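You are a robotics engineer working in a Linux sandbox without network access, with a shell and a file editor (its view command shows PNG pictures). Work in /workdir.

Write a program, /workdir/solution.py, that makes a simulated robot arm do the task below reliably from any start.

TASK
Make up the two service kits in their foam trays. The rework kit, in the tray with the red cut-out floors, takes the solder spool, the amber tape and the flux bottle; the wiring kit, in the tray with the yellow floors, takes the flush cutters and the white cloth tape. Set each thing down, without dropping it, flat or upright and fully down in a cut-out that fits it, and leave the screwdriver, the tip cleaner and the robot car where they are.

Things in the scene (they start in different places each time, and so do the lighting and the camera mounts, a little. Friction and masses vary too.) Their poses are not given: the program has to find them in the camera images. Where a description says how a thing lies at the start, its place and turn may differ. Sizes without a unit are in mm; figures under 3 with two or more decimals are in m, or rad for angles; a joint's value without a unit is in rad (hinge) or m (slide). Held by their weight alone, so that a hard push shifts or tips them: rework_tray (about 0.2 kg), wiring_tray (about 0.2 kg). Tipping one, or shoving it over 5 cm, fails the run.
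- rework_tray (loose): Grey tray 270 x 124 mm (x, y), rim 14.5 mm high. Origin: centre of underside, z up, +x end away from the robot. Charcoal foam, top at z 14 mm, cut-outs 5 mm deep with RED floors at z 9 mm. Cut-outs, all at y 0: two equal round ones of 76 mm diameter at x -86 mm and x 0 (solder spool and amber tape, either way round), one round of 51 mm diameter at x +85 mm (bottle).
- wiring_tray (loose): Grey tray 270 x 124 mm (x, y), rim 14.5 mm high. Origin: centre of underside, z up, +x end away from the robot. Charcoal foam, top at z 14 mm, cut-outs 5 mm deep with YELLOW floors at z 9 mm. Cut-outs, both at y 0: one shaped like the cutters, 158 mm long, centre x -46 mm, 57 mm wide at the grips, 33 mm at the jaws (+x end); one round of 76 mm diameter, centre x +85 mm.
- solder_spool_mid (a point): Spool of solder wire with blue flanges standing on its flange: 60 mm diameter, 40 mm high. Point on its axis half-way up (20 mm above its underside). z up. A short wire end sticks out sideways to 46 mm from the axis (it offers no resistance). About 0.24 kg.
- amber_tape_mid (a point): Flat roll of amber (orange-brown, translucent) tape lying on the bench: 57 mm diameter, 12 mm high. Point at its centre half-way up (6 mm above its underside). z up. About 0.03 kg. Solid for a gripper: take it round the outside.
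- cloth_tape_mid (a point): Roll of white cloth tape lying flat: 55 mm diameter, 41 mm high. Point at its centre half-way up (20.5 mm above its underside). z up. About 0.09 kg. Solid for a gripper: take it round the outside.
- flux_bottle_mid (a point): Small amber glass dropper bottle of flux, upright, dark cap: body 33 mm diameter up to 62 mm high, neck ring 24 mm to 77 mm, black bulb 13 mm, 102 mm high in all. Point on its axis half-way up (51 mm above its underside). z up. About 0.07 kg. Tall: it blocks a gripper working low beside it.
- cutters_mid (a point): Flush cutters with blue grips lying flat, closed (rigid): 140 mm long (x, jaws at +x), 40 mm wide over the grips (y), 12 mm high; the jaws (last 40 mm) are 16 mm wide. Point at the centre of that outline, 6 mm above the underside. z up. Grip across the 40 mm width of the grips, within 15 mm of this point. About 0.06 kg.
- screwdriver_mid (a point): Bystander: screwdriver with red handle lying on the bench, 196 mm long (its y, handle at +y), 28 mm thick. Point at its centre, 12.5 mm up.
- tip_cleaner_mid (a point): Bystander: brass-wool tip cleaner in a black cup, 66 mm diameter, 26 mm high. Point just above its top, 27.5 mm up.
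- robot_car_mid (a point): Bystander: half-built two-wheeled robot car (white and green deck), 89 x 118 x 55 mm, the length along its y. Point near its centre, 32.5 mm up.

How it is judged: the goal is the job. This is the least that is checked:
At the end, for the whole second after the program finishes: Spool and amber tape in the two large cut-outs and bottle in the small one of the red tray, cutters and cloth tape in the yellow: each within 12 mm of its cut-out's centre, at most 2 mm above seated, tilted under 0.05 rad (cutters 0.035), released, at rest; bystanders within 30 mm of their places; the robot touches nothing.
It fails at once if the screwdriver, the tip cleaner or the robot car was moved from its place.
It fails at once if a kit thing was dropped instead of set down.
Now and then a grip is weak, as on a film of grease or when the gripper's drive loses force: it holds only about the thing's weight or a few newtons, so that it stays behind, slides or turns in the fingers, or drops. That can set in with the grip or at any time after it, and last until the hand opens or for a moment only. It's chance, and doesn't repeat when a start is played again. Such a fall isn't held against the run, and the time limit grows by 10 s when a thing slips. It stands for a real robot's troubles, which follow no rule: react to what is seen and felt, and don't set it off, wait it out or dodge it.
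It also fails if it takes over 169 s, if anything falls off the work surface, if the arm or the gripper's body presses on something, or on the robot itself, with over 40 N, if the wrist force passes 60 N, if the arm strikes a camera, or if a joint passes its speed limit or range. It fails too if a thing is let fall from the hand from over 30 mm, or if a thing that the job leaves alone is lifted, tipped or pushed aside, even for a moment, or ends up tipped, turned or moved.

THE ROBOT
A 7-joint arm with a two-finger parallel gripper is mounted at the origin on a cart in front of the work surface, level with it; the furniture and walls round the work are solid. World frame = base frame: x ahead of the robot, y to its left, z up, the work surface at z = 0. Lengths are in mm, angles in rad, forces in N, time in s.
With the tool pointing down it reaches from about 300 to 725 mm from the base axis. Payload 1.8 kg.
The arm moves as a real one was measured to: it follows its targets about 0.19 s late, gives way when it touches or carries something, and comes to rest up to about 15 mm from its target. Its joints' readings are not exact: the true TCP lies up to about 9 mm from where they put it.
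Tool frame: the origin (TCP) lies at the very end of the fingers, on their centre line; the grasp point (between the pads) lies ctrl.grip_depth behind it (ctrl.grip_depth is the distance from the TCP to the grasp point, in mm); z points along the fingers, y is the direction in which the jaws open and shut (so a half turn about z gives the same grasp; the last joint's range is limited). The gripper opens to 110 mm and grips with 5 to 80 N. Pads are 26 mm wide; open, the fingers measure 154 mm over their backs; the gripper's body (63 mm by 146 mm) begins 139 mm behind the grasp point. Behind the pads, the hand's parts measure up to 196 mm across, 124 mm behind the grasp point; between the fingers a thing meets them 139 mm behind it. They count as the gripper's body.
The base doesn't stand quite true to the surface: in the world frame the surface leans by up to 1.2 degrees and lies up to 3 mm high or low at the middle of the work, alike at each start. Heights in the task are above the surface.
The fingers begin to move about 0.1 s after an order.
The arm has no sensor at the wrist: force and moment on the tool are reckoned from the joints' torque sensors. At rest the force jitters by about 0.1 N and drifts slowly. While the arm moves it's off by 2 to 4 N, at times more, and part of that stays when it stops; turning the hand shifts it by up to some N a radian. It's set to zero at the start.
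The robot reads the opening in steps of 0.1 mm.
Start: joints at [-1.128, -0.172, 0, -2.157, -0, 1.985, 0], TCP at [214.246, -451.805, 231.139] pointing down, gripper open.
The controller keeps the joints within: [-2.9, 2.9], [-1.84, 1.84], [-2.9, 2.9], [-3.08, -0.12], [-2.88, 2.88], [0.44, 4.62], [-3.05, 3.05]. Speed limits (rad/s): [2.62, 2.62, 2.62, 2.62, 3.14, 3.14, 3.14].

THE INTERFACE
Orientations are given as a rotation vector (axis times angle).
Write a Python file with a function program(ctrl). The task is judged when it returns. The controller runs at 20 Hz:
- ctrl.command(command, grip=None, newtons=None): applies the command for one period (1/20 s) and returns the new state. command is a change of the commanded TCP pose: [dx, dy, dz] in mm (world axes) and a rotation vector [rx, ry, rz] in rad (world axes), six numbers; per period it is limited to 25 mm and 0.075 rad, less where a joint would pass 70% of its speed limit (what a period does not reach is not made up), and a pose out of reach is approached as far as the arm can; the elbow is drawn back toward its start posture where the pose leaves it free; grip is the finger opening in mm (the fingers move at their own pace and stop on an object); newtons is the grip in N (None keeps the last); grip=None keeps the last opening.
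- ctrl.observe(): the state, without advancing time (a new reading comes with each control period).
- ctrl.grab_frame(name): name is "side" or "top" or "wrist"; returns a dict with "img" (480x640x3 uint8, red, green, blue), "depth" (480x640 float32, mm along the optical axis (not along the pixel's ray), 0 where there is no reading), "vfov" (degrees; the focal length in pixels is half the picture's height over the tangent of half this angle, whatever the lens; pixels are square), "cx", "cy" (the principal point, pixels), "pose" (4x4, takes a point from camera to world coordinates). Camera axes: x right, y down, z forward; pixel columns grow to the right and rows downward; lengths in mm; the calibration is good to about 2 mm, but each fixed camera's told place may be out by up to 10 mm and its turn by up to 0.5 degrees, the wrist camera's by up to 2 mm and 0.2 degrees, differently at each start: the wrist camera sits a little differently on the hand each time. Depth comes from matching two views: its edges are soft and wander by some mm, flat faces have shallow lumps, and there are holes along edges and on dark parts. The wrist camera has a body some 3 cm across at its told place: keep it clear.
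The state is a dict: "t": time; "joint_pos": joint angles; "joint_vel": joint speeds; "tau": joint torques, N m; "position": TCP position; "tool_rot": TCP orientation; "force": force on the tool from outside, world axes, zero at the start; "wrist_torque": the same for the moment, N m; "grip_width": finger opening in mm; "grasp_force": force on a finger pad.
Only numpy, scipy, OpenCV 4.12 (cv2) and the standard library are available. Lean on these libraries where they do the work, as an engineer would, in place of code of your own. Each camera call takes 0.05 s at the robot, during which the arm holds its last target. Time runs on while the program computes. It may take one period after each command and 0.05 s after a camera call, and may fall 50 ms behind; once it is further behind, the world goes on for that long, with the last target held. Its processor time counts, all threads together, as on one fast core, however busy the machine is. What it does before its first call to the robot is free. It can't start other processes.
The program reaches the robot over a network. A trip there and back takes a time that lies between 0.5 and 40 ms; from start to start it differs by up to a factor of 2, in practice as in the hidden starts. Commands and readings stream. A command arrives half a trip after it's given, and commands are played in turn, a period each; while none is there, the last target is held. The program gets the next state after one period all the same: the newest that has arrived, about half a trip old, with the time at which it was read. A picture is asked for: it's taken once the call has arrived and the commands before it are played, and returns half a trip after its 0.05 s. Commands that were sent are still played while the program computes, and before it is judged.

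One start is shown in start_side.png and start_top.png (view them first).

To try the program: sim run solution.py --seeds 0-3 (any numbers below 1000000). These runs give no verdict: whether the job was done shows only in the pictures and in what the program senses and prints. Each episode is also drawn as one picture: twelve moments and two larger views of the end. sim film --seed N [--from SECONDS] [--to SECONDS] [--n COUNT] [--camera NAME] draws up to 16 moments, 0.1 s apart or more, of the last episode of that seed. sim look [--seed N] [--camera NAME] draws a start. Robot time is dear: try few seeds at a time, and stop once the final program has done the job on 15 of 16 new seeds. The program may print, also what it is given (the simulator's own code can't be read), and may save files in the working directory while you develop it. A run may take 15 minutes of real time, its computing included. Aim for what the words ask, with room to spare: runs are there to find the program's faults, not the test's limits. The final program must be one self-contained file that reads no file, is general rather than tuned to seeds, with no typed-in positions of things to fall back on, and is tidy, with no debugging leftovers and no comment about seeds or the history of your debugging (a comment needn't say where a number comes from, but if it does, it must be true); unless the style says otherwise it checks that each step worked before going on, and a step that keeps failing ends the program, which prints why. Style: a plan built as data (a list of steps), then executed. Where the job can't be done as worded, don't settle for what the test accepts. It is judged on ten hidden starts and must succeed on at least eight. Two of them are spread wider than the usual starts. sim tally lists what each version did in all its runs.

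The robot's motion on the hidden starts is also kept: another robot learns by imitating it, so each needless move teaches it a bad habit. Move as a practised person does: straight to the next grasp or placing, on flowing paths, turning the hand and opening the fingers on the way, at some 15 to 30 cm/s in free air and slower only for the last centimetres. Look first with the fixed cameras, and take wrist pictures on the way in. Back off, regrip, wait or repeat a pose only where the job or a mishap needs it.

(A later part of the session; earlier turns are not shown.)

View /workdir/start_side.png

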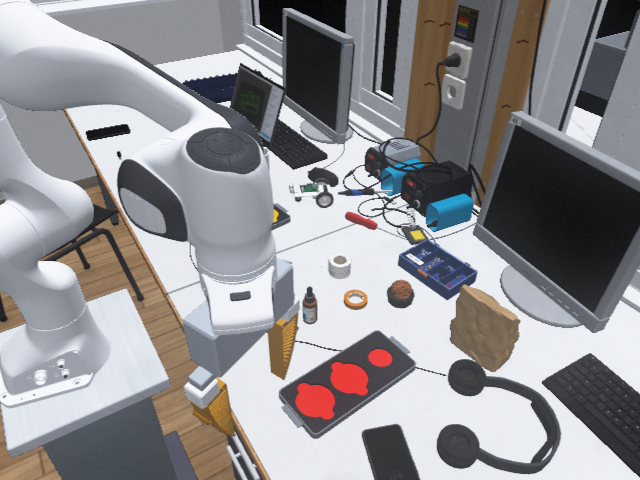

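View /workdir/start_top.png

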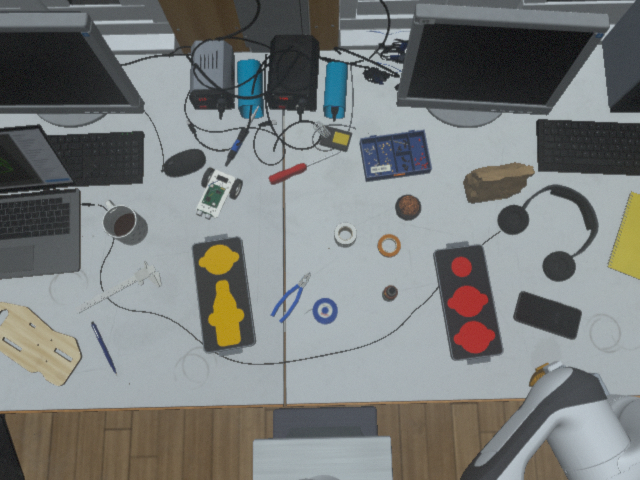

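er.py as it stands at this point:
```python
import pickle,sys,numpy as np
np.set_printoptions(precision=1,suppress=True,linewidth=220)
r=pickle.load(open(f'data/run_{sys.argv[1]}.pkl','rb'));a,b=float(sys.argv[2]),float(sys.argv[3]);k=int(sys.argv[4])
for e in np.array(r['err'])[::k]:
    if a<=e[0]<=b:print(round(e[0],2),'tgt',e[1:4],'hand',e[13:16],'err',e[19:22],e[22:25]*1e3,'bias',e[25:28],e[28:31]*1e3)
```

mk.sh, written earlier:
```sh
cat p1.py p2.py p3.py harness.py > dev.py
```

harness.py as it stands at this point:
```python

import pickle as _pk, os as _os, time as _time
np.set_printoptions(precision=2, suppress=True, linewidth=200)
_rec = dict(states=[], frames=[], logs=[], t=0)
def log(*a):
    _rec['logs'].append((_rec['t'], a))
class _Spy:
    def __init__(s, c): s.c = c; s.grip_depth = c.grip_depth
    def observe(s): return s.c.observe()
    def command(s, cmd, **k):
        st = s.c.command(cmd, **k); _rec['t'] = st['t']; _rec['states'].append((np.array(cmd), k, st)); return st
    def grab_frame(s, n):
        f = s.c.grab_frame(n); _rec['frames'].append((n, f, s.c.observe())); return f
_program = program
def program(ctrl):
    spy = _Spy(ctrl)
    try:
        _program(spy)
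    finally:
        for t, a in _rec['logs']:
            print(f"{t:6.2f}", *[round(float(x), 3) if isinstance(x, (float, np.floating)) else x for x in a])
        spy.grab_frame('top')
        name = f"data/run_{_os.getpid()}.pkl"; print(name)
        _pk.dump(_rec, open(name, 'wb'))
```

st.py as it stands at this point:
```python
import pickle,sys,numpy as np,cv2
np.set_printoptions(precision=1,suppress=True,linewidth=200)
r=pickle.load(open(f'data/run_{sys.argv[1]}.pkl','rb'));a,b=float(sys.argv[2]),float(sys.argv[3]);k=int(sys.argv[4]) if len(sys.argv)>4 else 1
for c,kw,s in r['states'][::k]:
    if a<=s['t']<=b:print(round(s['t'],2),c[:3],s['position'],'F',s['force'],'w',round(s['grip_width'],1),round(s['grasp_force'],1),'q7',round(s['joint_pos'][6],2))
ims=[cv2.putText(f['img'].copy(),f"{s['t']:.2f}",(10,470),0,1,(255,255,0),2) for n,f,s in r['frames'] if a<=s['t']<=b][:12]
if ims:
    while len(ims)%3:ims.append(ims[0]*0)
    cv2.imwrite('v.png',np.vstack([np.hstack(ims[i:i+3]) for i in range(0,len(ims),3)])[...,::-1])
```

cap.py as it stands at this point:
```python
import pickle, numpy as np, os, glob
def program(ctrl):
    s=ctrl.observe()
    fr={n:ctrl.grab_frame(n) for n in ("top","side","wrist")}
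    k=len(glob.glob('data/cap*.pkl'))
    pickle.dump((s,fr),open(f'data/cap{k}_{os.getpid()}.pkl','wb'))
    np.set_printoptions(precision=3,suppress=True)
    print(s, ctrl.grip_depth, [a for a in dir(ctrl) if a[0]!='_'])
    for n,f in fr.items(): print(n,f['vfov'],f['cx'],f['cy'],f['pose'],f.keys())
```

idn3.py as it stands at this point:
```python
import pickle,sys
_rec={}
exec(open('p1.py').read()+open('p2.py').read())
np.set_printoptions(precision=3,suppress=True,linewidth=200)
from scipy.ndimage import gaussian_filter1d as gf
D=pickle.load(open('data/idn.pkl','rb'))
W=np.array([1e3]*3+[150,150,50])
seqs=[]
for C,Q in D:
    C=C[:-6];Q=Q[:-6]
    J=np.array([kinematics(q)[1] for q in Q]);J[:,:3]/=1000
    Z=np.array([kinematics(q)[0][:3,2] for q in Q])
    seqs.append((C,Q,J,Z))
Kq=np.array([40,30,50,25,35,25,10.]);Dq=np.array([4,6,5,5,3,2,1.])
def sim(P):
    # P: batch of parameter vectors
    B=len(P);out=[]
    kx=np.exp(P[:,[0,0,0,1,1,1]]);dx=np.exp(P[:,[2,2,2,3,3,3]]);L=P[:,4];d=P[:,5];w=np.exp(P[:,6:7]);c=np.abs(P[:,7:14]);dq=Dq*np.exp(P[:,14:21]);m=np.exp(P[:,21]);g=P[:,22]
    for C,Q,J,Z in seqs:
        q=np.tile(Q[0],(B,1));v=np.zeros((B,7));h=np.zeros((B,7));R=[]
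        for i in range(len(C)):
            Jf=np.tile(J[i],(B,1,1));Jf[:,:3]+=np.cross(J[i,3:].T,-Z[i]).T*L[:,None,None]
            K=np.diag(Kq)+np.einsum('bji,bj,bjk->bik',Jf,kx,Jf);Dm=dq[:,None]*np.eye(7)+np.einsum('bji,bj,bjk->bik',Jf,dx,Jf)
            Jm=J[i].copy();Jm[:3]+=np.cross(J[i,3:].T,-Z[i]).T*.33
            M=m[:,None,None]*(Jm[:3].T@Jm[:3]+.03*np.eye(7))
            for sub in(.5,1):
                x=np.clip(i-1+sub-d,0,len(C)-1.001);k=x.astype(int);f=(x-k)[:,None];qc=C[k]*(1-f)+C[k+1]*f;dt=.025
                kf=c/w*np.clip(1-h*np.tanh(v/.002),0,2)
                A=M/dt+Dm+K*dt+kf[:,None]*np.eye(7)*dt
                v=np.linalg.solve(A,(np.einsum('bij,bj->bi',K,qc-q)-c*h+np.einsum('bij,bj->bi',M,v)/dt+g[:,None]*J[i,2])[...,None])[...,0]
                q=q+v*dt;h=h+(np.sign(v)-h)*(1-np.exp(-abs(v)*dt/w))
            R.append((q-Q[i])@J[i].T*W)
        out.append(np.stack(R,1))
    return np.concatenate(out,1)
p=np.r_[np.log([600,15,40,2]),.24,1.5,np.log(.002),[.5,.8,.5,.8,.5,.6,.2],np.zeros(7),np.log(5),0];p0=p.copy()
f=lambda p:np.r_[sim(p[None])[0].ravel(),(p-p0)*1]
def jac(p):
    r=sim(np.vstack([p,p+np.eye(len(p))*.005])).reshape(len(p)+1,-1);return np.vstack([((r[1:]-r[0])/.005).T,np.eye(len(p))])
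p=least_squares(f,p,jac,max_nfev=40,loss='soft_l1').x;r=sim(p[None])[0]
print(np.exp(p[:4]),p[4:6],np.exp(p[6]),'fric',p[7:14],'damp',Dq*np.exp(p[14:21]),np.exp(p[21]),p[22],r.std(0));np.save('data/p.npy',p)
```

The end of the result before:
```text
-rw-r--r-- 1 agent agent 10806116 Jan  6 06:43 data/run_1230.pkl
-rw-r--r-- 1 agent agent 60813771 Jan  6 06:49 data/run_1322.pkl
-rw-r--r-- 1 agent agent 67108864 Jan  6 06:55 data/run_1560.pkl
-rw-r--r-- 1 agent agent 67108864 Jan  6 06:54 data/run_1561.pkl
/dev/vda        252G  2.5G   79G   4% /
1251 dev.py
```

```bash
cd /workdir; python3 - <<'E'
s=open('harness.py').read()
s=s.replace('''        _pk.dump(_rec, open(name, 'wb'))''','''        fr = _rec.pop('frames'); _rec['n'] = len(fr)
        for i in range(0, len(fr), 20): _pk.dump(fr[i:i + 20], open(f"{name}.{i}", 'wb'))
        _pk.dump(_rec, open(name, 'wb'))''').replace("_rec['logs'].append((_rec['t'], a))","_rec['logs'].append((_rec['t'], a))\n    if a[0] == 'STEP': _rec['job'] = 0")
s=s.replace('''            print(f"{t:6.2f}", *[round(float(x), 3) if isinstance(x, (float, np.floating)) else x for x in a])
''','''            print(f"{t:6.2f}", *[round(float(x), 3) if isinstance(x, (float, np.floating)) else np.array(x) if isinstance(x, tuple) else x for x in a])
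''')
open('harness.py','w').write(s)
open('ld.py','w').write('''import pickle
def load(n):
    r=pickle.load(open(f'data/run_{n}.pkl','rb'));r['frames']=[f for i in range(0,r['n'],20) for f in pickle.load(open(f'data/run_{n}.pkl.{i}','rb'))];return r
''')
s=open('st.py').read().replace("r=pickle.load(open(f'data/run_{sys.argv[1]}.pkl','rb'))","from ld import load;r=load(sys.argv[1])");open('st.py','w').write(s)
E
sh mk.sh; sim run dev.py --seeds 2-5 > o.txt; grep -vE 'STEP|  ?[0-9.]+ (held|tray|at grasp|wait)' o.txt
```

```text
seed 2: ran (33.72 s, 0.41 s of it while the program computed)
  peaks (forces smoothed over 0.04 s; joint_speed as a share of its limit): {'wrist_N': 10.08, 'joint_speed': 0.58}
  printed:
    Both kits are made up.
      2.48 sight flux bottle [-6.53 -8.36 -0.86] 0.004 1.0
      2.80 sight flux bottle [ 2.05  1.43 -0.77] 0.014 1.0
      3.97 gripped 29.484 39.999 [-0.04  1.1  -2.04  0.    0.    0.  ]
      6.52 DOWN flux bottle True [ 0.66 -0.3  -0.79] 0.014 1.047 -6.984 -0.558 0.208 [ 0.18  0.1  -0.23  0.   -0.   -0.  ]
      6.78 released [ 0.42  0.24 -1.03] 0.008 1.0 [-7.16 -0.89]
      8.60 sight cloth tape [ 1.96  4.52 -0.71] 0.002 0.996
      9.07 sight cloth tape [-1.23  1.53 -0.73] 0.007 0.992
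      9.88 gripped 51.192 40.002 [ 0.35  1.71 -0.98  0.    0.   -0.  ]
     12.68 DOWN cloth tape True [ 3.7   1.82 -0.71] 0.009 0.171 -5.368 -0.443 2.27 [ 4.06  0.74 -0.11 -0.   -0.    0.  ]
     12.95 released [ 4.08  0.67 -0.68] 0.007 1.0 [-5.65 -0.48]
     14.27 sight solder spool [0.85 0.46 0.25] 0.012 0.981
     14.88 sight solder spool [5.01 0.69 0.17] 0.006 1.0
     15.70 gripped 56.7 40.0 [ 1.94 -2.31  3.16 -0.01 -0.01 -0.01]
     19.14 DOWN solder spool True [-0.11 -0.19  0.22] 0.015 0.18 -6.598 0.677 2.149 [-0.38 -0.08  0.78  0.   -0.    0.  ]
     19.41 released [-1.29 -2.94  0.16] 0.009 0.994 [-3.62  0.44]
     21.18 sight cutters [ 4.18 -0.61 -0.76] 0.008 1.0
     21.84 sight cutters [-4.16  0.24 -0.72] 0.003 1.0
     22.81 gripped 35.208 40.007 [-0.3  -0.01 -0.65  0.    0.    0.  ]
     25.61 DOWN cutters True [ 3.01  1.31 -0.42] 0.006 0.02 -6.714 -0.28 1.758 [ 0.74  0.3   0.15 -0.    0.   -0.  ]
     25.87 released [ 2.39 -0.98 -0.5 ] 0.007 0.983 [-7.42 -0.3 ]
     27.03 sight amber tape [ 1.37 -1.96 -0.12] 0.003 0.98
     27.40 sight amber tape [ 1.95  2.13 -0.17] 0.007 1.0
     28.12 gripped 52.272 39.999 [ 2.57 -0.68  0.37 -0.   -0.01  0.  ]
     31.02 DOWN amber tape False [-0.07 -3.61  1.14] 0.003 0.872 -5.668 1.239 -0.135 [ 0.42 -2.5   2.01 -0.    0.    0.  ]
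     31.28 released [-1.14 -1.68 -0.13] 0.006 1.0 [-6.91  0.06]
    data/run_1651.pkl
seed 3: ran (39.64 s, 0.71 s of it while the program computed)
  peaks (forces smoothed over 0.04 s; joint_speed as a share of its limit): {'wrist_N': 7.14, 'joint_speed': 0.53}
  printed:
    29.6 s: the solder spool slipped out of the fingers; trying again.
    Both kits are made up.
      2.30 sight flux bottle [ 1.49 -0.96 -0.33] 0.025 0.975
      2.92 sight flux bottle [ 3.35  0.81 -0.92] 0.004 1.0
      4.10 gripped 29.592 39.997 [-0.66 -0.02 -1.94  0.    0.    0.  ]
      6.38 DOWN flux bottle True [ 1.84  1.75 -0.51] 0.002 0.869 -5.336 -0.472 2.168 [ 1.64  1.63  0.44 -0.   -0.    0.  ]
      6.67 released [ 0.89  0.98 -0.88] 0.008 1.0 [-6.48 -0.74]
      8.39 sight cloth tape [-1.73  4.8  -0.64] 0.022 0.992
      9.07 sight cloth tape [ 4.93  2.32 -0.69] 0.008 1.0
      9.84 gripped 51.084 40.017 [ 2.43 -0.24  1.85  0.   -0.01 -0.  ]
     12.69 DOWN cloth tape True [ 2.38  1.38 -0.58] 0.009 -0.0 -6.427 -0.314 0.195 [ 3.08  1.53  0.34  0.   -0.01  0.01]
     12.97 released [ 1.96  1.44 -0.71] 0.006 1.0 [-6.74 -0.54]
     14.09 sight amber tape [ 3.1   1.57 -0.2 ] 0.018 0.983
     14.72 sight amber tape [-3.76 -1.78 -0.15] 0.01 1.0
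     15.95 gripped 52.596 39.996 [ 0.53  0.67 -3.17 -0.    0.    0.  ]
     19.08 DOWN amber tape True [-1.66  0.2   1.41] 0.007 -0.0 -7.349 1.612 -1.487 [-1.12 -0.83  2.07 -0.   -0.   -0.  ]
     19.36 released [-0.81  1.04 -0.08] 0.004 1.0 [-7.86  0.03]
     21.38 sight cutters [ 1.05 -3.63 -0.7 ] 0.014 0.992
     22.07 sight cutters [ 2.73  2.77 -0.6 ] 0.008 1.0
     22.60 gripped 35.424 40.09 [ 0.12 -0.67  0.82  0.01 -0.    0.  ]
     26.12 DOWN cutters True [ 1.86  2.59 -0.38] 0.005 0.009 -6.683 -0.261 -1.664 [ 1.2   2.83  0.17 -0.    0.    0.01]
     26.41 released [ 1.13  1.72 -0.49] 0.005 0.992 [-7.28 -0.35]
     27.24 sight solder spool [4.73 0.95 0.22] 0.005 0.994
     27.93 sight solder spool [-3.31 -3.67  0.13] 0.012 1.0
     28.80 gripped 55.944 40.006 [ 0.64  1.48 -1.84 -0.   -0.    0.  ]
     29.90 search 1662 783.0 [392.65 139.35 119.49] 1.582 0.167
     31.18 search 792 505.0 [405.37 109.83   0.07] 0.006 1.0
     31.47 sight solder spool [-0.35  1.    0.05] 0.013 1.0
     32.10 sight solder spool [1.39 1.65 0.31] 0.011 1.0
     33.78 gripped 55.944 40.012 [ 0.58 -0.11 -3.22 -0.01  0.   -0.  ]
     36.86 DOWN solder spool True [ 2.14 -2.64  0.25] 0.005 1.056 -3.629 0.39 4.829 [ 2.14 -2.25  1.11  0.   -0.    0.  ]
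     37.13 released [ 0.79 -6.32  0.22] 0.005 1.0 [-1.96  0.37]
    data/run_1652.pkl
seed 4: ran (31.16 s, 0.49 s of it while the program computed)
  peaks (forces smoothed over 0.04 s; joint_speed as a share of its limit): {'wrist_N': 5.23, 'joint_speed': 0.52}
  printed:
    Both kits are made up.
      2.42 sight cloth tape [14.72 -8.27 -0.61] 0.008 0.956
      2.93 sight cloth tape [ 2.33  0.7  -0.65] 0.017 1.0
      3.80 gripped 51.3 40.006 [-0.34  0.22 -1.2   0.    0.   -0.  ]
      5.85 DOWN cloth tape True [ 4.92  0.46 -0.65] 0.008 0.877 -4.4 -0.426 2.764 [ 4.77 -0.15  0.24  0.01 -0.    0.  ]
      6.11 released [ 4.71  1.1  -0.68] 0.012 1.0 [-4.47 -0.34]
      7.12 sight flux bottle [-1.08  4.6  -1.32] 0.013 0.991
      7.74 sight flux bottle [ 2.77 -1.97 -0.59] 0.018 0.99
      8.96 gripped 29.484 40.0 [-1.31  0.02  1.92  0.   -0.   -0.  ]
     11.80 DOWN flux bottle True [ 3.33  0.59 -0.39] 0.013 0.17 -4.582 -0.172 -1.221 [ 3.01  1.13  0.57  0.   -0.    0.01]
     12.07 released [ 2.67  1.73 -0.52] 0.009 1.0 [-4.5  -0.35]
     13.48 sight amber tape [ 6.68  0.79 -0.17] 0.007 1.0
     14.15 sight amber tape [-5.71  0.77 -0.1 ] 0.003 1.0
     14.91 gripped 52.704 39.996 [ 1.08  0.49 -1.2  -0.    0.    0.  ]
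     17.26 DOWN amber tape False [-1.37  0.17  0.26] 0.005 0.181 -7.637 0.408 0.055 [-1.05  0.22  0.88  0.   -0.   -0.  ]
     17.52 released [-0.54 -0.94 -0.11] 0.004 1.0 [-7.99  0.01]
     18.53 sight solder spool [ 9.3  -3.48  0.19] 0.007 0.981
     19.20 sight solder spool [-4.87 -3.09  0.2 ] 0.01 0.994
     20.07 gripped 57.024 40.004 [ 1.41 -0.07 -1.88 -0.    0.    0.  ]
     22.31 DOWN solder spool True [ 0.06 -0.94  0.47] 0.015 0.174 -6.013 0.897 1.665 [-0.38 -0.71  1.38 -0.   -0.   -0.  ]
     22.57 released [-0.56 -1.02  0.21] 0.001 0.988 [-5.66  0.24]
     24.24 sight cutters [ 8.5  -2.25 -0.69] 0.016 1.0
     24.91 sight cutters [-5.86  0.05 -0.63] 0.006 0.983
     25.68 gripped 34.776 39.817 [-0.79  1.21  1.14 -0.    0.    0.  ]
     28.52 DOWN cutters True [-2.96  0.06 -0.22] 0.004 0.002 -7.035 -0.125 0.373 [-2.48  0.91  0.2   0.    0.    0.  ]
     28.78 released [-2.9   0.13 -0.45] 0.004 0.992 [-7.1  -0.33]
    data/run_1655.pkl
seed 5: ran (29.62 s, 0.43 s of it while the program computed)
  peaks (forces smoothed over 0.04 s; joint_speed as a share of its limit): {'wrist_N': 13.33, 'joint_speed': 0.54}
  printed:
    Both kits are made up.
      2.37 sight amber tape [ 3.74 -4.7  -0.06] 0.0 0.979
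      2.69 sight amber tape [ 0.96  1.12 -0.03] 0.008 1.0
      3.17 gripped 52.812 40.578 [ 3.27 -0.11  1.28  0.   -0.    0.  ]
      5.25 DOWN amber tape True [ 3.78 -1.66  0.12] 0.006 0.889 -4.83 0.293 4.34 [ 3.57 -1.69  0.84  0.02 -0.    0.  ]
      5.53 released [ 5.19 -3.12  0.09] 0.003 1.0 [-2.93  0.17]
      6.26 sight cloth tape [-2.85  0.86 -0.56] 0.003 1.0
      7.08 sight cloth tape [ 4.49 -0.   -0.34] 0.01 1.0
      8.06 gripped 51.3 40.013 [ 1.79 -0.48 -0.11  0.01  0.   -0.  ]
     10.89 DOWN cloth tape True [-0.8  -0.08 -0.14] 0.004 -0.005 -8.455 -0.023 1.29 [-0.55 -1.3   0.69  0.   -0.   -0.  ]
     11.18 released [ 0.21 -0.62 -0.29] 0.003 1.0 [-8.54 -0.21]
     12.45 sight cutters [ 2.51  3.19 -0.62] 0.003 0.983
     12.78 sight cutters [-0.5   1.38 -0.59] 0.001 0.992
     13.71 gripped 34.992 39.819 [-0.06 -0.    0.98  0.    0.    0.  ]
     15.64 DOWN cutters False [-0.25 -2.65 -0.01] 0.012 0.013 -5.618 0.217 0.119 [-0.69 -1.74  0.73 -0.01 -0.   -0.  ]
     15.92 released [-0.12 -2.74 -0.23] 0.008 0.992 [-5.45 -0.02]
     17.10 sight flux bottle [ 1.03 -2.98 -0.84] 0.017 1.0
     17.32 sight flux bottle [-1.67 -0.01 -0.2 ] 0.01 0.995
     18.55 gripped 29.7 39.998 [ 0.82  0.02 -2.34 -0.    0.    0.  ]
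     21.38 DOWN flux bottle False [3.1  0.73 0.04] 0.007 0.177 -4.703 0.162 4.42 [ 2.82  0.8   0.59 -0.   -0.01  0.  ]
     21.67 released [ 3.13  0.79 -0.32] 0.007 1.0 [-4.65 -0.2 ]
     23.04 sight solder spool [-2.4   1.03  0.47] 0.006 1.0
     23.72 sight solder spool [5.6  2.9  0.44] 0.002 1.0
     24.54 gripped 56.7 39.984 [ 2.66 -0.3   2.87 -0.   -0.01 -0.01]
     26.82 DOWN solder spool True [ 0.73 -0.67  0.7 ] 0.007 0.005 -5.83 0.92 3.644 [ 0.87 -1.38  1.41  0.    0.    0.  ]
     27.10 released [0.71 1.12 0.57] 0.002 0.994 [-5.5   0.62]
    data/run_1653.pkl
seed 2 drawn, picture: /workdir/pics/film_21_2.png
seed 3 drawn, picture: /workdir/pics/film_21_3.png
seed 4 drawn, picture: /workdir/pics/film_21_4.png
seed 5 drawn, picture: /workdir/pics/film_21_5.png
4 run
```

```bash
cd /workdir; python3 st.py 1652 28.5 30.2;  python3 er.py 1653 3.2 5.6 1; python3 st.py 1653 4.6 5.6; python3 st.py 1652 29 38 1000
```

View /workdir/v.png

```text
28.5 [-0.4 -0.4  0.1] [418.6 146.8  10.5] F [-0.4  0.1 -1.4] w 82.0 0.0 q7 0.4
28.55 [-0.3 -0.3 -0. ] [418.4 146.7  10.3] F [-0.2 -0.  -1.4] w 82.0 0.0 q7 0.4
28.6 [-0.3 -0.3 -0.1] [418.3 146.7  10.2] F [ 0.1  0.  -1.6] w 82.0 0.0 q7 0.4
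28.65 [-0.1 -0.  -0.1] [418.1 146.6  10.1] F [ 0.2  0.1 -1.5] w 82.0 0.0 q7 0.4
28.7 [-0.1  0.1 -0. ] [418.  146.4   9.9] F [ 0.1  0.7 -1.4] w 78.9 0.0 q7 0.4
28.75 [-0.1  0.1 -0. ] [417.8 146.2   9.8] F [ 0.2  0.5 -1.7] w 65.0 0.0 q7 0.4
28.8 [-0.1  0.1 -0. ] [417.9 145.9   9.8] F [-0.8  0.9 -0.1] w 55.9 40.0 q7 0.4
28.85 [-1.1 -0.3  1.2] [417.9 145.9   9.8] F [-0.5  1.3 -0.1] w 55.9 40.0 q7 0.4
28.9 [-4.8 -1.9  6.3] [417.9 145.9   9.8] F [-0.4  1.3 -0.1] w 55.9 40.0 q7 0.4
28.95 [-2.2 -0.   6.7] [417.9 145.9   9.8] F [-0.4  1.3 -0.2] w 55.9 40.0 q7 0.4
29.0 [0.8 0.9 6. ] [417.9 145.9   9.8] F [ 0.2  1.3 -3.3] w 55.9 40.0 q7 0.4
29.05 [-0.5 -1.4  6.8] [417.6 145.6  10. ] F [ 0.2  1.2 -5. ] w 55.9 40.0 q7 0.4
29.1 [-3.1 -4.3  6.8] [416.8 144.9  10.8] F [-0.5  1.4 -4.8] w 56.9 20.6 q7 0.4
29.15 [-2.5 -8.7  6.6] [416.3 144.   12.9] F [-1.3  3.1 -6.1] w 57.0 18.3 q7 0.4
29.2 [ -2.4 -10.7   5.6] [416.  142.8  16.6] F [-1.3  0.8 -6.6] w 56.8 18.0 q7 0.4
29.25 [ -3.7 -10.2   4.1] [415.7 140.7  21.7] F [-3.4  1.1 -5.9] w 56.5 17.9 q7 0.39
29.3 [ -4.1 -11.1   2.4] [415.5 137.   28. ] F [-2.9  2.  -4.5] w 55.8 17.9 q7 0.38
29.35 [ -4. -12.   1.] [415.  131.4  35. ] F [ 0.1  1.9 -4.1] w 54.4 17.9 q7 0.37
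29.4 [ -6.2 -23.6   2.3] [413.9 124.   42. ] F [ 0.3  2.3 -0.9] w 34.1 0.0 q7 0.35
29.45 [ 6.2 23.6 -2.4] [412.2 114.8  48.5] F [ 0.6  2.8 -1.6] w 11.9 0.0 q7 0.33
29.5 [ 3.7 -4.3 -0.8] [409.6 103.5  54. ] F [ 0.4  3.1 -1.8] w 4.1 0.0 q7 0.31
29.55 [ 0.4 -3.1 -0.4] [406.9  91.7  58.2] F [-1.2 -4.3 -1.7] w 1.4 0.0 q7 0.28
29.6 [-0.  -1.8 -0.2] [405.1  83.8  61.3] F [-1.2 -1.7 -1.4] w 0.5 0.0 q7 0.26
29.65 [-0.2 -0.4 -0.1] [403.7  79.5  63.2] F [-1.1 -1.2 -1.6] w 0.4 0.0 q7 0.25
29.7 [-0.3  0.5 -0.1] [402.3  77.7  63.9] F [-0.1 -0.2 -0.4] w 0.4 0.0 q7 0.25
29.75 [-0.2  0.7 -0. ] [400.9  77.3  63.6] F [-0.2  0.9 -1.2] w 3.5 0.0 q7 0.25
29.8 [-0.2  0.6 -0. ] [399.9  77.1  62.9] F [-0.7  0.4 -0.8] w 17.5 0.0 q7 0.25
29.85 [-0.1  0.5 -0. ] [399.   76.9  62.3] F [-1.1  0.7 -0.6] w 36.0 0.0 q7 0.25
29.9 [-0.1  0.4 -0. ] [398.4  76.8  61.9] F [-0.3  0.  -0.1] w 56.2 0.0 q7 0.25
30.18 [0.7 0.4 0.6] [397.8  76.9  61.6] F [-0.  -0.2  0.4] w 81.9 0.0 q7 0.25
3.22 tgt [489.1 -90.7   4.5] hand [492.4 -90.7   5.6] err [ 3.3 -0.1  1. ] [ 0.5 -3.3 -0.3] bias [ 0.8 -0.3 -1.1] [-1.3  0.9 -2.9]
3.28 tgt [489.1 -90.6   5.5] hand [492.4 -90.7   5.6] err [ 3.3 -0.1  1.1] [ 0.6 -3.4 -0.5] bias [ 1.4 -0.3 -0.9] [-1.2  0.3 -3. ]
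3.32 tgt [489.1 -90.5   8.1] hand [492.4 -90.7   5.6] err [ 3.3 -0.1  1.1] [ 1.1 -3.  -0.1] bias [ 1.7 -0.3 -0.8] [-1.1  0.  -3. ]
3.38 tgt [489.  -90.7  12.6] hand [492.4 -90.8   5.7] err [ 3.3 -0.1  0.9] [ 1.6 -2.6  0.4] bias [ 1.9 -0.4 -0.7] [-1.  -0.1 -3. ]
3.42 tgt [489.1 -91.6  19.1] hand [492.3 -90.9   6. ] err [ 3.2 -0.2  0. ] [ 2.  -2.1  0.8] bias [ 2.  -0.4 -0.8] [-0.9 -0.1 -2.9]
3.48 tgt [489.2 -93.8  27.1] hand [491.8 -91.1   7. ] err [ 2.7 -0.5 -1.4] [ 2.  -0.8  0.1] bias [ 2.1 -0.4 -0.8] [-0.8 -0.1 -2.9]
3.52 tgt [489.4 -97.9  36.1] hand [491.  -91.6   9.2] err [ 2.  -0.7 -3.2] [ 1.5  0.5 -0.8] bias [ 2.1 -0.4 -0.9] [-0.8 -0.1 -2.9]
3.58 tgt [ 489.9 -104.    45.3] hand [490.2 -92.8  13.3] err [ 1.2 -0.9 -5. ] [ 0.5  1.3 -1.7] bias [ 2.1 -0.4 -1. ] [-0.8 -0.  -3. ]
3.62 tgt [ 490.5 -112.2   54.2] hand [489.4 -95.4  19.2] err [ 0.2 -1.2 -6.2] [-0.8  1.6 -2.7] bias [ 2.1 -0.4 -1.1] [-0.8 -0.  -3. ]
3.68 tgt [ 491.2 -122.3   61.9] hand [488.5 -99.9  27. ] err [-0.9 -2.1 -6.7] [-2.3  1.5 -3.7] bias [ 2.1 -0.5 -1.2] [-0.8  0.  -3. ]
3.72 tgt [ 492.2 -134.1   68. ] hand [ 487.9 -106.6   36.1] err [-2.  -3.2 -6.1] [-3.6  0.7 -5. ] bias [ 2.1 -0.5 -1.2] [-0.9  0.  -3.1]
3.78 tgt [ 494.  -156.3   73.9] hand [ 487.4 -115.1   46. ] err [ -3.5   2.2 -10. ] [-28.6  -1.   -5.7] bias [ 2.  -0.5 -1.3] [-1.1  0.  -3.1]
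3.9 tgt [ 495.8 -179.2   75.6] hand [ 487.5 -141.5   68.6] err [-5.1 -2.7  1.8] [-10.2  -4.7  -9.5] bias [ 2.  -0.5 -1.3] [-1.2 -0.  -3.2]
3.95 tgt [ 496.8 -192.8   76. ] hand [ 488.  -152.6   75. ] err [-5.6 -0.1  3.9] [-31.   -6.9  -8.8] bias [ 1.9 -0.5 -1.2] [-1.6 -0.1 -3.4]
4.0 tgt [ 497.9 -206.3   76.4] hand [ 488.4 -162.5   79. ] err [-6.4  3.7  5.5] [-49.6  -8.3  -8.8] bias [ 1.8 -0.5 -1.2] [-2.2 -0.2 -3.4]
4.05 tgt [ 499.  -219.9   76.7] hand [ 488.5 -171.1   81. ] err [-7.2  6.4  6.1] [-46.8  -7.3  -9.3] bias [ 1.8 -0.4 -1.1] [-2.6 -0.3 -3.5]
4.1 tgt [ 500.1 -233.4   76.4] hand [ 489.  -179.6   81.4] err [-7.5  9.8  5.8] [-39.4  -5.5  -9. ] bias [ 1.7 -0.3 -1.1] [-3.  -0.4 -3.6]
4.15 tgt [ 501.9 -256.    73.6] hand [ 490.6 -189.7   81.2] err [-7.7 21.5  4.9] [-65.5  -5.2  -6.8] bias [ 1.6 -0.1 -1. ] [-3.4 -0.4 -3.7]
4.28 tgt [ 504.4 -276.7   67.1] hand [ 496.4 -224.9   79.7] err [-4.  11.7  4.7] [-14.9  -6.3  -5.1] bias [ 1.6 -0.  -1. ] [-3.6 -0.4 -3.7]
4.32 tgt [ 506.1 -287.    61.8] hand [ 498.4 -240.4   78.2] err [-3.3 10.7  5.1] [-29.3  -8.3  -3.9] bias [ 1.5  0.1 -0.9] [-4.  -0.6 -3.8]
4.38 tgt [ 507.5 -295.1   55.8] hand [ 499.6 -253.8   75.8] err [-3.5 10.4  5.7] [-42.2  -9.1  -2.8] bias [ 1.5  0.3 -0.8] [-4.7 -0.7 -3.8]
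4.42 tgt [ 508.6 -301.    49.7] hand [ 500.8 -265.    72.3] err [-3.6  9.2  5.4] [-32.7  -7.8  -1.2] bias [ 1.4  0.5 -0.7] [-5.3 -0.9 -3.8]
4.47 tgt [ 509.3 -304.8   43.8] hand [ 501.9 -274.9   67.6] err [-3.8  8.2  5. ] [-18.8  -5.4   1.3] bias [ 1.4  0.6 -0.6] [-5.7 -1.  -3.8]
4.53 tgt [ 509.7 -306.8   38.6] hand [ 503.1 -284.6   61.7] err [-3.8  6.4  4.4] [-9.  -3.   4.1] bias [ 1.2  0.8 -0.5] [-5.9 -1.1 -3.7]
4.58 tgt [ 509.9 -307.5   35.5] hand [ 504.4 -293.7   55. ] err [-3.6  3.6  3.3] [-2.5 -1.6  6.2] bias [ 1.1  1.  -0.3] [-5.9 -1.1 -3.4]
4.62 tgt [ 510.1 -307.9   32. ] hand [ 505.4 -300.9   47.8] err [-3.3  0.8  1.7] [ 1.4 -0.8  7.9] bias [ 0.9  1.  -0.3] [-5.7 -1.1 -2.9]
4.68 tgt [ 510.2 -308.    29.1] hand [ 506.4 -306.1   40.7] err [-3.  -1.5 -0.7] [ 3.5 -0.4  9.2] bias [ 0.7  0.8 -0.4] [-5.4 -1.1 -2.2]
4.72 tgt [ 510.3 -308.2   25.8] hand [ 507.1 -309.2   34.5] err [-2.8 -2.3 -0.2] [ 1.7 -0.3  9.9] bias [ 0.5  0.6 -0.4] [-5.2 -1.2 -1.4]
4.85 tgt [ 509.6 -308.1   23.3] hand [ 508.5 -310.9   23.3] err [-1.6 -3.1 -6. ] [7.5 1.4 8.3] bias [ 0.3  0.2 -0.7] [-4.3 -1.  -0.5]
4.9 tgt [ 508.7 -308.    21.7] hand [ 509.  -310.3   20.5] err [-1.1 -2.3 -6.4] [9.8 1.7 7.9] bias [ 0.3 -0.1 -1.1] [-2.9 -0.7  0.4]
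4.95 tgt [ 508.1 -307.9   20.3] hand [ 509.5 -310.    19.4] err [-0.3 -1.9 -5.6] [12.7  1.5  6.5] bias [ 0.3 -0.2 -1.4] [-1.3 -0.5  1. ]
5.0 tgt [ 507.6 -307.8   19.3] hand [ 510.2 -309.9   19.8] err [ 0.8 -1.8 -3.8] [14.2 -0.2  5. ] bias [ 0.5 -0.4 -1.6] [ 0.4 -0.7  1.3]
5.05 tgt [ 507.2 -307.8   18.7] hand [ 510.3 -309.5   19.4] err [ 1.4 -1.4 -2.8] [15.1 -1.1  4.5] bias [ 0.7 -0.4 -1.7] [ 2.1 -0.9  1.6]
5.1 tgt [ 507.  -307.8   18.5] hand [ 510.4 -309.4   19.4] err [ 2.1 -1.5 -1.6] [15.7 -2.4  3.4] bias [ 1.1 -0.6 -1.7] [ 3.8 -1.4  1.8]
5.15 tgt [ 506.9 -307.7   18.5] hand [ 510.4 -309.4   19.3] err [ 2.6 -1.5 -0.6] [16.1 -3.1  2.8] bias [ 1.4 -0.8 -1.7] [ 5.5 -1.9  2. ]
5.2 tgt [ 506.9 -307.7   18.5] hand [ 510.4 -309.4   19.3] err [ 3.  -1.6  0.1] [16.3 -3.5  2.3] bias [ 1.8 -1.  -1.7] [ 7.3 -2.3  2.2]
5.25 tgt [ 506.9 -307.7   18.5] hand [ 510.4 -309.4   19.3] err [ 3.2 -1.6  0.5] [16.5 -4.   1.9] bias [ 2.2 -1.2 -1.7] [ 9.1 -2.8  2.4]
5.38 tgt [ 506.9 -307.7   18.5] hand [ 510.4 -309.4   19.3] err [ 3.4 -1.6  0.7] [15.8 -4.5  0.7] bias [ 2.2 -1.2 -1.7] [ 9.1 -2.8  2.4]
5.42 tgt [ 506.9 -307.7   18.5] hand [ 510.4 -309.4   19.3] err [ 3.5 -1.7  0.7] [15.4 -4.7  0.3] bias [ 2.2 -1.2 -1.7] [ 9.1 -2.8  2.4]
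5.48 tgt [ 506.9 -307.7   18.5] hand [ 510.4 -309.4   19.3] err [ 3.5 -1.6  0.8] [15.  -4.9 -0.1] bias [ 2.2 -1.2 -1.7] [ 9.1 -2.8  2.4]
5.52 tgt [ 506.9 -307.7   18.5] hand [ 510.  -308.9   19. ] err [ 3.1 -1.2  0.5] [14.2 -4.2  0.1] bias [ 2.2 -1.2 -1.7] [ 9.1 -2.8  2.4]
4.62 [-0.4  0.1 -4.5] [ 505.4 -300.9   47.8] F [ 1.  -2.5  1.6] w 52.8 40.0 q7 -0.4
4.67 [ 0.4 -0.  -2.5] [ 506.4 -306.1   40.7] F [ 0.2 -3.4  0.5] w 52.8 40.0 q7 -0.41
4.72 [-0.2 -0.6 -4.9] [ 507.1 -309.2   34.5] F [-0.2 -4.6  0. ] w 52.8 40.0 q7 -0.42
4.85 [-5.4  2.3 -0.4] [ 508.5 -310.9   23.3] F [-0.8 -2.4 -0.1] w 52.8 40.0 q7 -0.43
4.9 [-1.5  1.7 -0.3] [ 509.  -310.3   20.5] F [-1.1 -2.9 -0.7] w 52.8 40.0 q7 -0.43
4.95 [-1.5  1.4 -3.3] [ 509.5 -310.    19.4] F [-3.6 -1.8  5.8] w 52.8 40.6 q7 -0.43
5.0 [0.4 0.7 0.1] [ 510.2 -309.9   19.8] F [-2.  -2.3  1.8] w 52.8 40.1 q7 -0.43
5.05 [0.3 0.8 0.4] [ 510.3 -309.5   19.4] F [-2.  -1.2  4.5] w 52.8 40.3 q7 -0.43
5.1 [0.  0.8 0.3] [ 510.4 -309.4   19.4] F [-2.  -1.   4.5] w 52.8 40.5 q7 -0.43
5.15 [-0.3  0.7 -0.1] [ 510.4 -309.4   19.3] F [-2.3 -0.8  6. ] w 52.8 40.6 q7 -0.43
5.2 [-0.2  0.5 -0.2] [ 510.4 -309.4   19.3] F [-2.3 -1.   5.9] w 52.8 40.6 q7 -0.43
5.25 [-0.5  0.4 -0.2] [ 510.4 -309.4   19.3] F [-1.9 -1.1  5.8] w 52.8 40.6 q7 -0.43
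5.38 [-0.6  0.4  0. ] [ 510.4 -309.4   19.3] F [-1.3 -1.4  5.5] w 52.8 40.7 q7 -0.43
5.42 [-0.2  0.1  0.1] [ 510.4 -309.4   19.3] F [-1.2 -1.5  5.3] w 52.8 40.7 q7 -0.43
5.47 [-0.2  0.1  0.2] [ 510.4 -309.4   19.3] F [-0.8 -2.   4. ] w 55.9 2.0 q7 -0.42
5.53 [-0.1  0.1  0.2] [ 510.  -308.9   19. ] F [-1.7 -1.9  7.5] w 66.7 5.1 q7 -0.42
```

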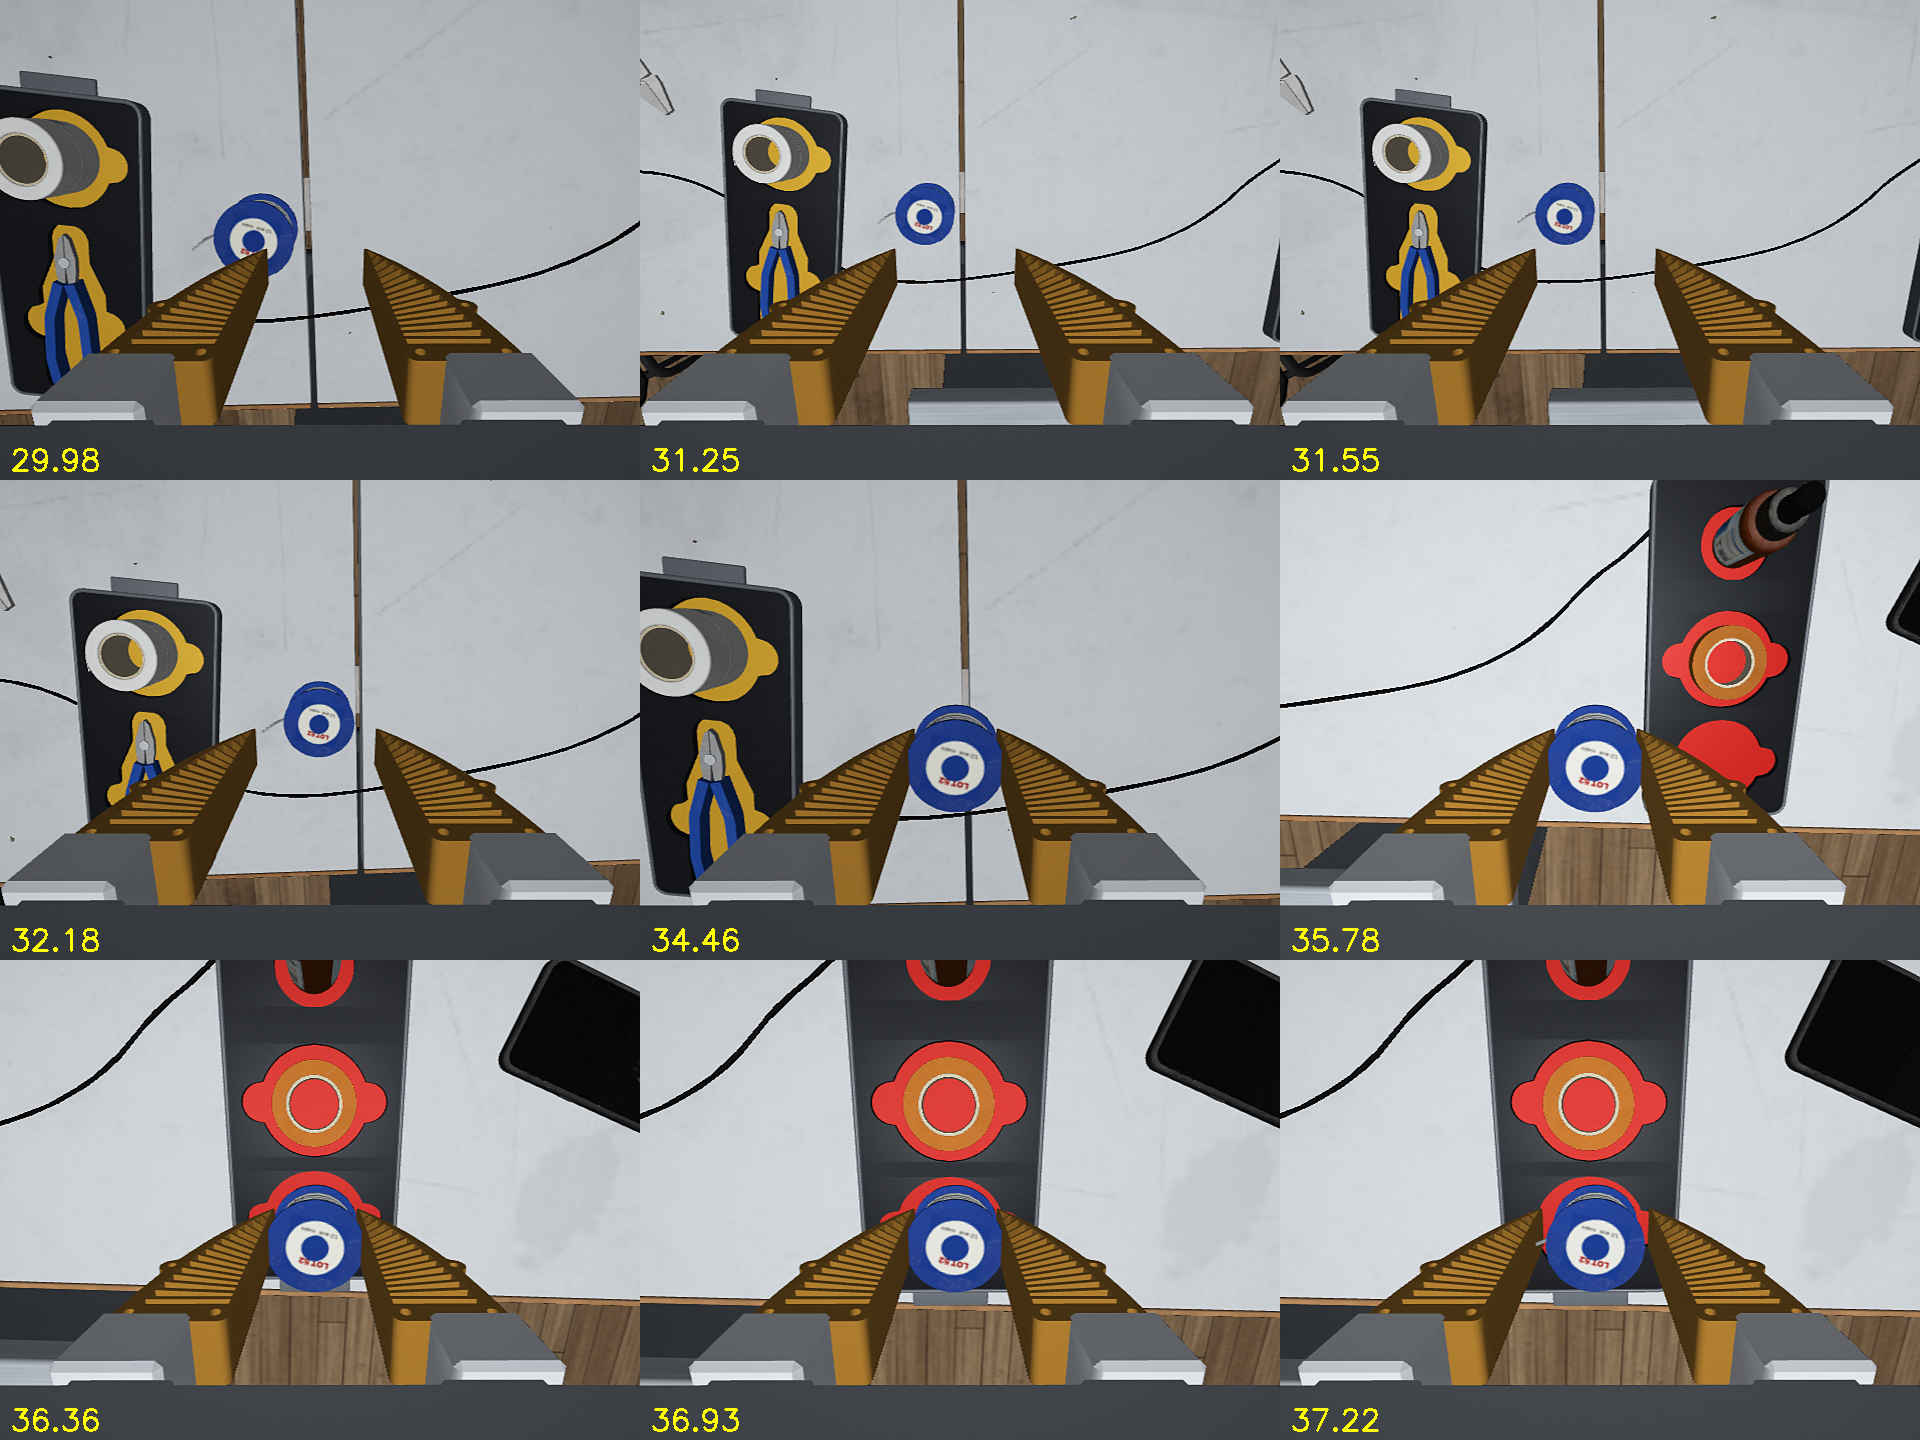

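```bash
cd /workdir; cat > cal.py <<'E'
exec(open('an3.py').read().split('hs=[]')[0])
import glob
o=[]
for fn in sorted(glob.glob('data/cap*.pkl')):
    s,frs=pickle.load(open(fn,'rb'));f=frs['wrist'];P=cloud(f,X)[f['depth']>0];x,y,z=P.T;a=abs(y)-s['grip_width']/2
    front=(a>8)&(a<25)&(z>-112)&(z<-60)&(x>3)&(x<22)
    inner=(abs(x)<7)&(z>-110)&(z<-30)&(abs(a)<6)
    base=(abs(x)<7)&(a>4)&(a<10)&(z<-112)&(z>-135)
    o.append([np.median(x[front]),(np.median(y[inner&(y>0)])+np.median(y[inner&(y<0)]))/2,np.median(z[base]),np.median(a[inner]),front.sum(),inner.sum(),base.sum(),z[base].std()]);print(np.array(o[-1]))
print(np.mean(o,0),np.std(o,0))
E
python3 cal.py
cat > idn4.py <<'E'
import pickle,sys
_rec={}
exec(open('p1.py').read()+open('p2.py').read())
np.set_printoptions(precision=3,suppress=True,linewidth=200)
W=np.array([1e3]*3+[150,150,50]);sc=np.array([1,1,1,300,300,300])
def frames(q):
    T=np.eye(4);fr=[]
    for (o,l,tw),a in zip(LINKS,q):
        c,s,ct=np.cos(a),np.sin(a),1-abs(tw);T=T@[[c,-s,0,o],[s*ct,c*ct,-tw,-l*tw],[s*tw,c*tw,ct,l*ct],[0,0,0,1]];fr.append(T)
    return np.array(fr)
seqs=[]
for n in sys.argv[1:]:
    r=pickle.load(open(f'data/run_{n}.pkl','rb'));e=np.array(r['err']);t,sent,q=e[:,0],e[:,7:13],e[:,31:38]
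    low=e[:,15];ts=[a for a,b in r['logs'] if b[0]=='STEP'];tt=np.arange(t[0],t[-1],.05)
    th=np.sort(np.r_[t,t[1:][np.diff(t)>.06]-.05]);idx=np.searchsorted(t,th+1e-6)-1
    S=np.array([np.interp(tt,th,c) for c in sent[idx].T]).T;Q=np.array([np.interp(tt,t,c) for c in q.T]).T;C=[];Js=[];Z=[];Ms=[]
    for i in range(len(tt)):
        j=Q[min(i+4,len(tt)-1)].copy();G=hand_pose(S[i])
        for _ in range(3):
            T,J=kinematics(j);j+=np.linalg.pinv(sc[:,None]*J)@(sc*np.r_[(G-T)[:3,3],cv2.Rodrigues(G[:3,:3]@T[:3,:3].T)[0].ravel()])
        C.append(j);T,J=kinematics(Q[i]);J[:3]/=1e3;Js.append(J);Z.append(T[:3,2])
        Jf=J[:3]-np.cross(J[3:].T,T[:3,2]).T*.25;Ms.append(Jf.T@Jf)
    w=np.ones(len(tt))
    for a in ts:w[(tt>a-.7)&(tt<a+.3)]=.1
    seqs.append([np.array(x)[:560] for x in (C,Q,Js,Z,Ms,w)])
C,Q,J,Z,Ms,w=[np.array([s[k] for s in seqs]) for k in range(6)];NS=len(C)
Kq=np.array([40,30,50,25,35,25,10.]);Dq=np.array([4,6,5,5,3,2,1.]);ar=np.arange(NS)
def sim(P):
    B=len(P);e=lambda a:a[:,None]
    kx=np.exp(P[:,[0,0,0,1,1,1]]);dx=np.exp(P[:,[2,2,2,3,3,3]]);d=P[:,5];ww=e(np.exp(P[:,6:7]));c=e(np.abs(P[:,7:14]));dq=e(Dq*np.exp(P[:,14:21]));m=np.exp(P[:,21]);g=P[:,22];I=e(np.exp(P[:,23:30]))
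    q=np.tile(Q[:,0],(B,1,1));v=0*q;h=0*q;R=[];E=np.eye(7)
    for i in range(C.shape[1]):
        Jf=J[:,i].copy();Jf[:,:3]-=np.cross(J[:,i,3:].transpose(0,2,1),Z[:,i,None]).transpose(0,2,1)*.2413
        O=Jf[:,:,:,None]*Jf[:,:,None,:]
        K=np.diag(Kq)+np.einsum('bj,sjik->bsik',kx,O);Dm=dq[...,None]*E+np.einsum('bj,sjik->bsik',dx,O);M=m[:,None,None,None]*Ms[:,i]+I[...,None]*E
        for sub in(.5,1):
            x=np.clip(i-1+sub-d,0,C.shape[1]-1.001);k=x.astype(int);f=(x-k)[:,None,None];qc=C[:,k].transpose(1,0,2)*(1-f)+C[:,k+1].transpose(1,0,2)*f;dt=.025
            kf=c/ww*np.clip(1-h*np.tanh(v/.002),0,2)
            v=np.linalg.solve(M/dt+Dm+K*dt+kf[...,None]*E*dt,K@(qc-q)[...,None]+M@v[...,None]/dt+(-c*h+g[:,None,None]*J[:,i,2])[...,None])[...,0]
            q=q+v*dt;h=h+(np.sign(v)-h)*(1-np.exp(-abs(v)*dt/ww))
        R.append((J[:,i]@(q-Q[:,i])[...,None])[...,0]*W*w[:,i,None])
    return np.stack(R,2).reshape(B,-1,6)
p=np.r_[np.load('data/p.npy'),np.log([.5,.5,.5,.3,.1,.1,.05])];p[21]=np.log(4);p0=p.copy()
f=lambda p:np.r_[sim(p[None])[0].ravel(),(p-p0)*2]
def jac(p):
    r=sim(np.vstack([p,p+np.eye(len(p))*.01])).reshape(len(p)+1,-1);return np.vstack([((r[1:]-r[0])/.01).T,2*np.eye(len(p))])
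print(sim(p[None])[0].std(0))
p=least_squares(f,p,jac,max_nfev=30,loss='soft_l1').x;r=sim(p[None])[0]
print(np.exp(p[:4]),p[5],np.exp(p[6]),'fric',p[7:14],'damp',Dq*np.exp(p[14:21]),'m',np.exp(p[21]),p[22],np.exp(p[23:]),r.std(0),r.reshape(NS,-1,6).std(1)[:,:3]);np.save('data/p2.npy',p)
E
time python3 idn4.py 1651 1652 1653 1655
```

```text
[  10.98    0.04 -123.95   -0.13 4573.   3374.   1260.      1.47]
[  11.07   -1.86 -122.89    0.88 4532.   3373.   1673.      3.27]
[  10.28    0.05 -122.42    0.03 4487.   3338.   1215.      1.54]
[  12.3    -0.62 -124.49   -0.13 4569.   3368.   1282.      1.4 ]
[  10.96   -0.3  -123.46   -0.33 4618.   3386.   1254.      1.37]
[  11.55   -1.89 -124.5     0.91 4564.   3306.   1828.      3.1 ]
[  12.53   -0.51 -121.98   -0.16 4431.   3372.   1247.      1.77]
[  12.07    0.02 -125.19   -0.41 4475.   3368.   1304.      1.02]
[  13.11   -0.12 -122.06    0.01 4359.   3390.   1250.      1.7 ]
[  12.05   -1.11 -124.01    0.27 4577.   3307.   1361.      1.71]
[  11.64   -1.38 -123.92    0.66 4599.   3379.   1444.      2.36]
[  12.      0.21 -123.72    0.01 4631.   3335.   1240.      1.29]
[  11.71   -0.62 -123.55    0.13 4534.58 3358.   1363.17    1.84] [  0.76   0.73   0.98   0.43  78.05  27.93 185.89   0.68]
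Traceback (most recent call last):
  File "/workdir/idn4.py", line 26, in <module>
    C,Q,J,Z,Ms,w=[np.array([s[k] for s in seqs]) for k in range(6)];NS=len(C)
                  ~~~~~~~~^^^^^^^^^^^^^^^^^^^^^^
ValueError: setting an array element with a sequence. The requested array has an inhomogeneous shape after 1 dimensions. The detected shape was (4,) + inhomogeneous part.

real	0m2.232s
user	0m2.757s
sys	0m0.052s
```

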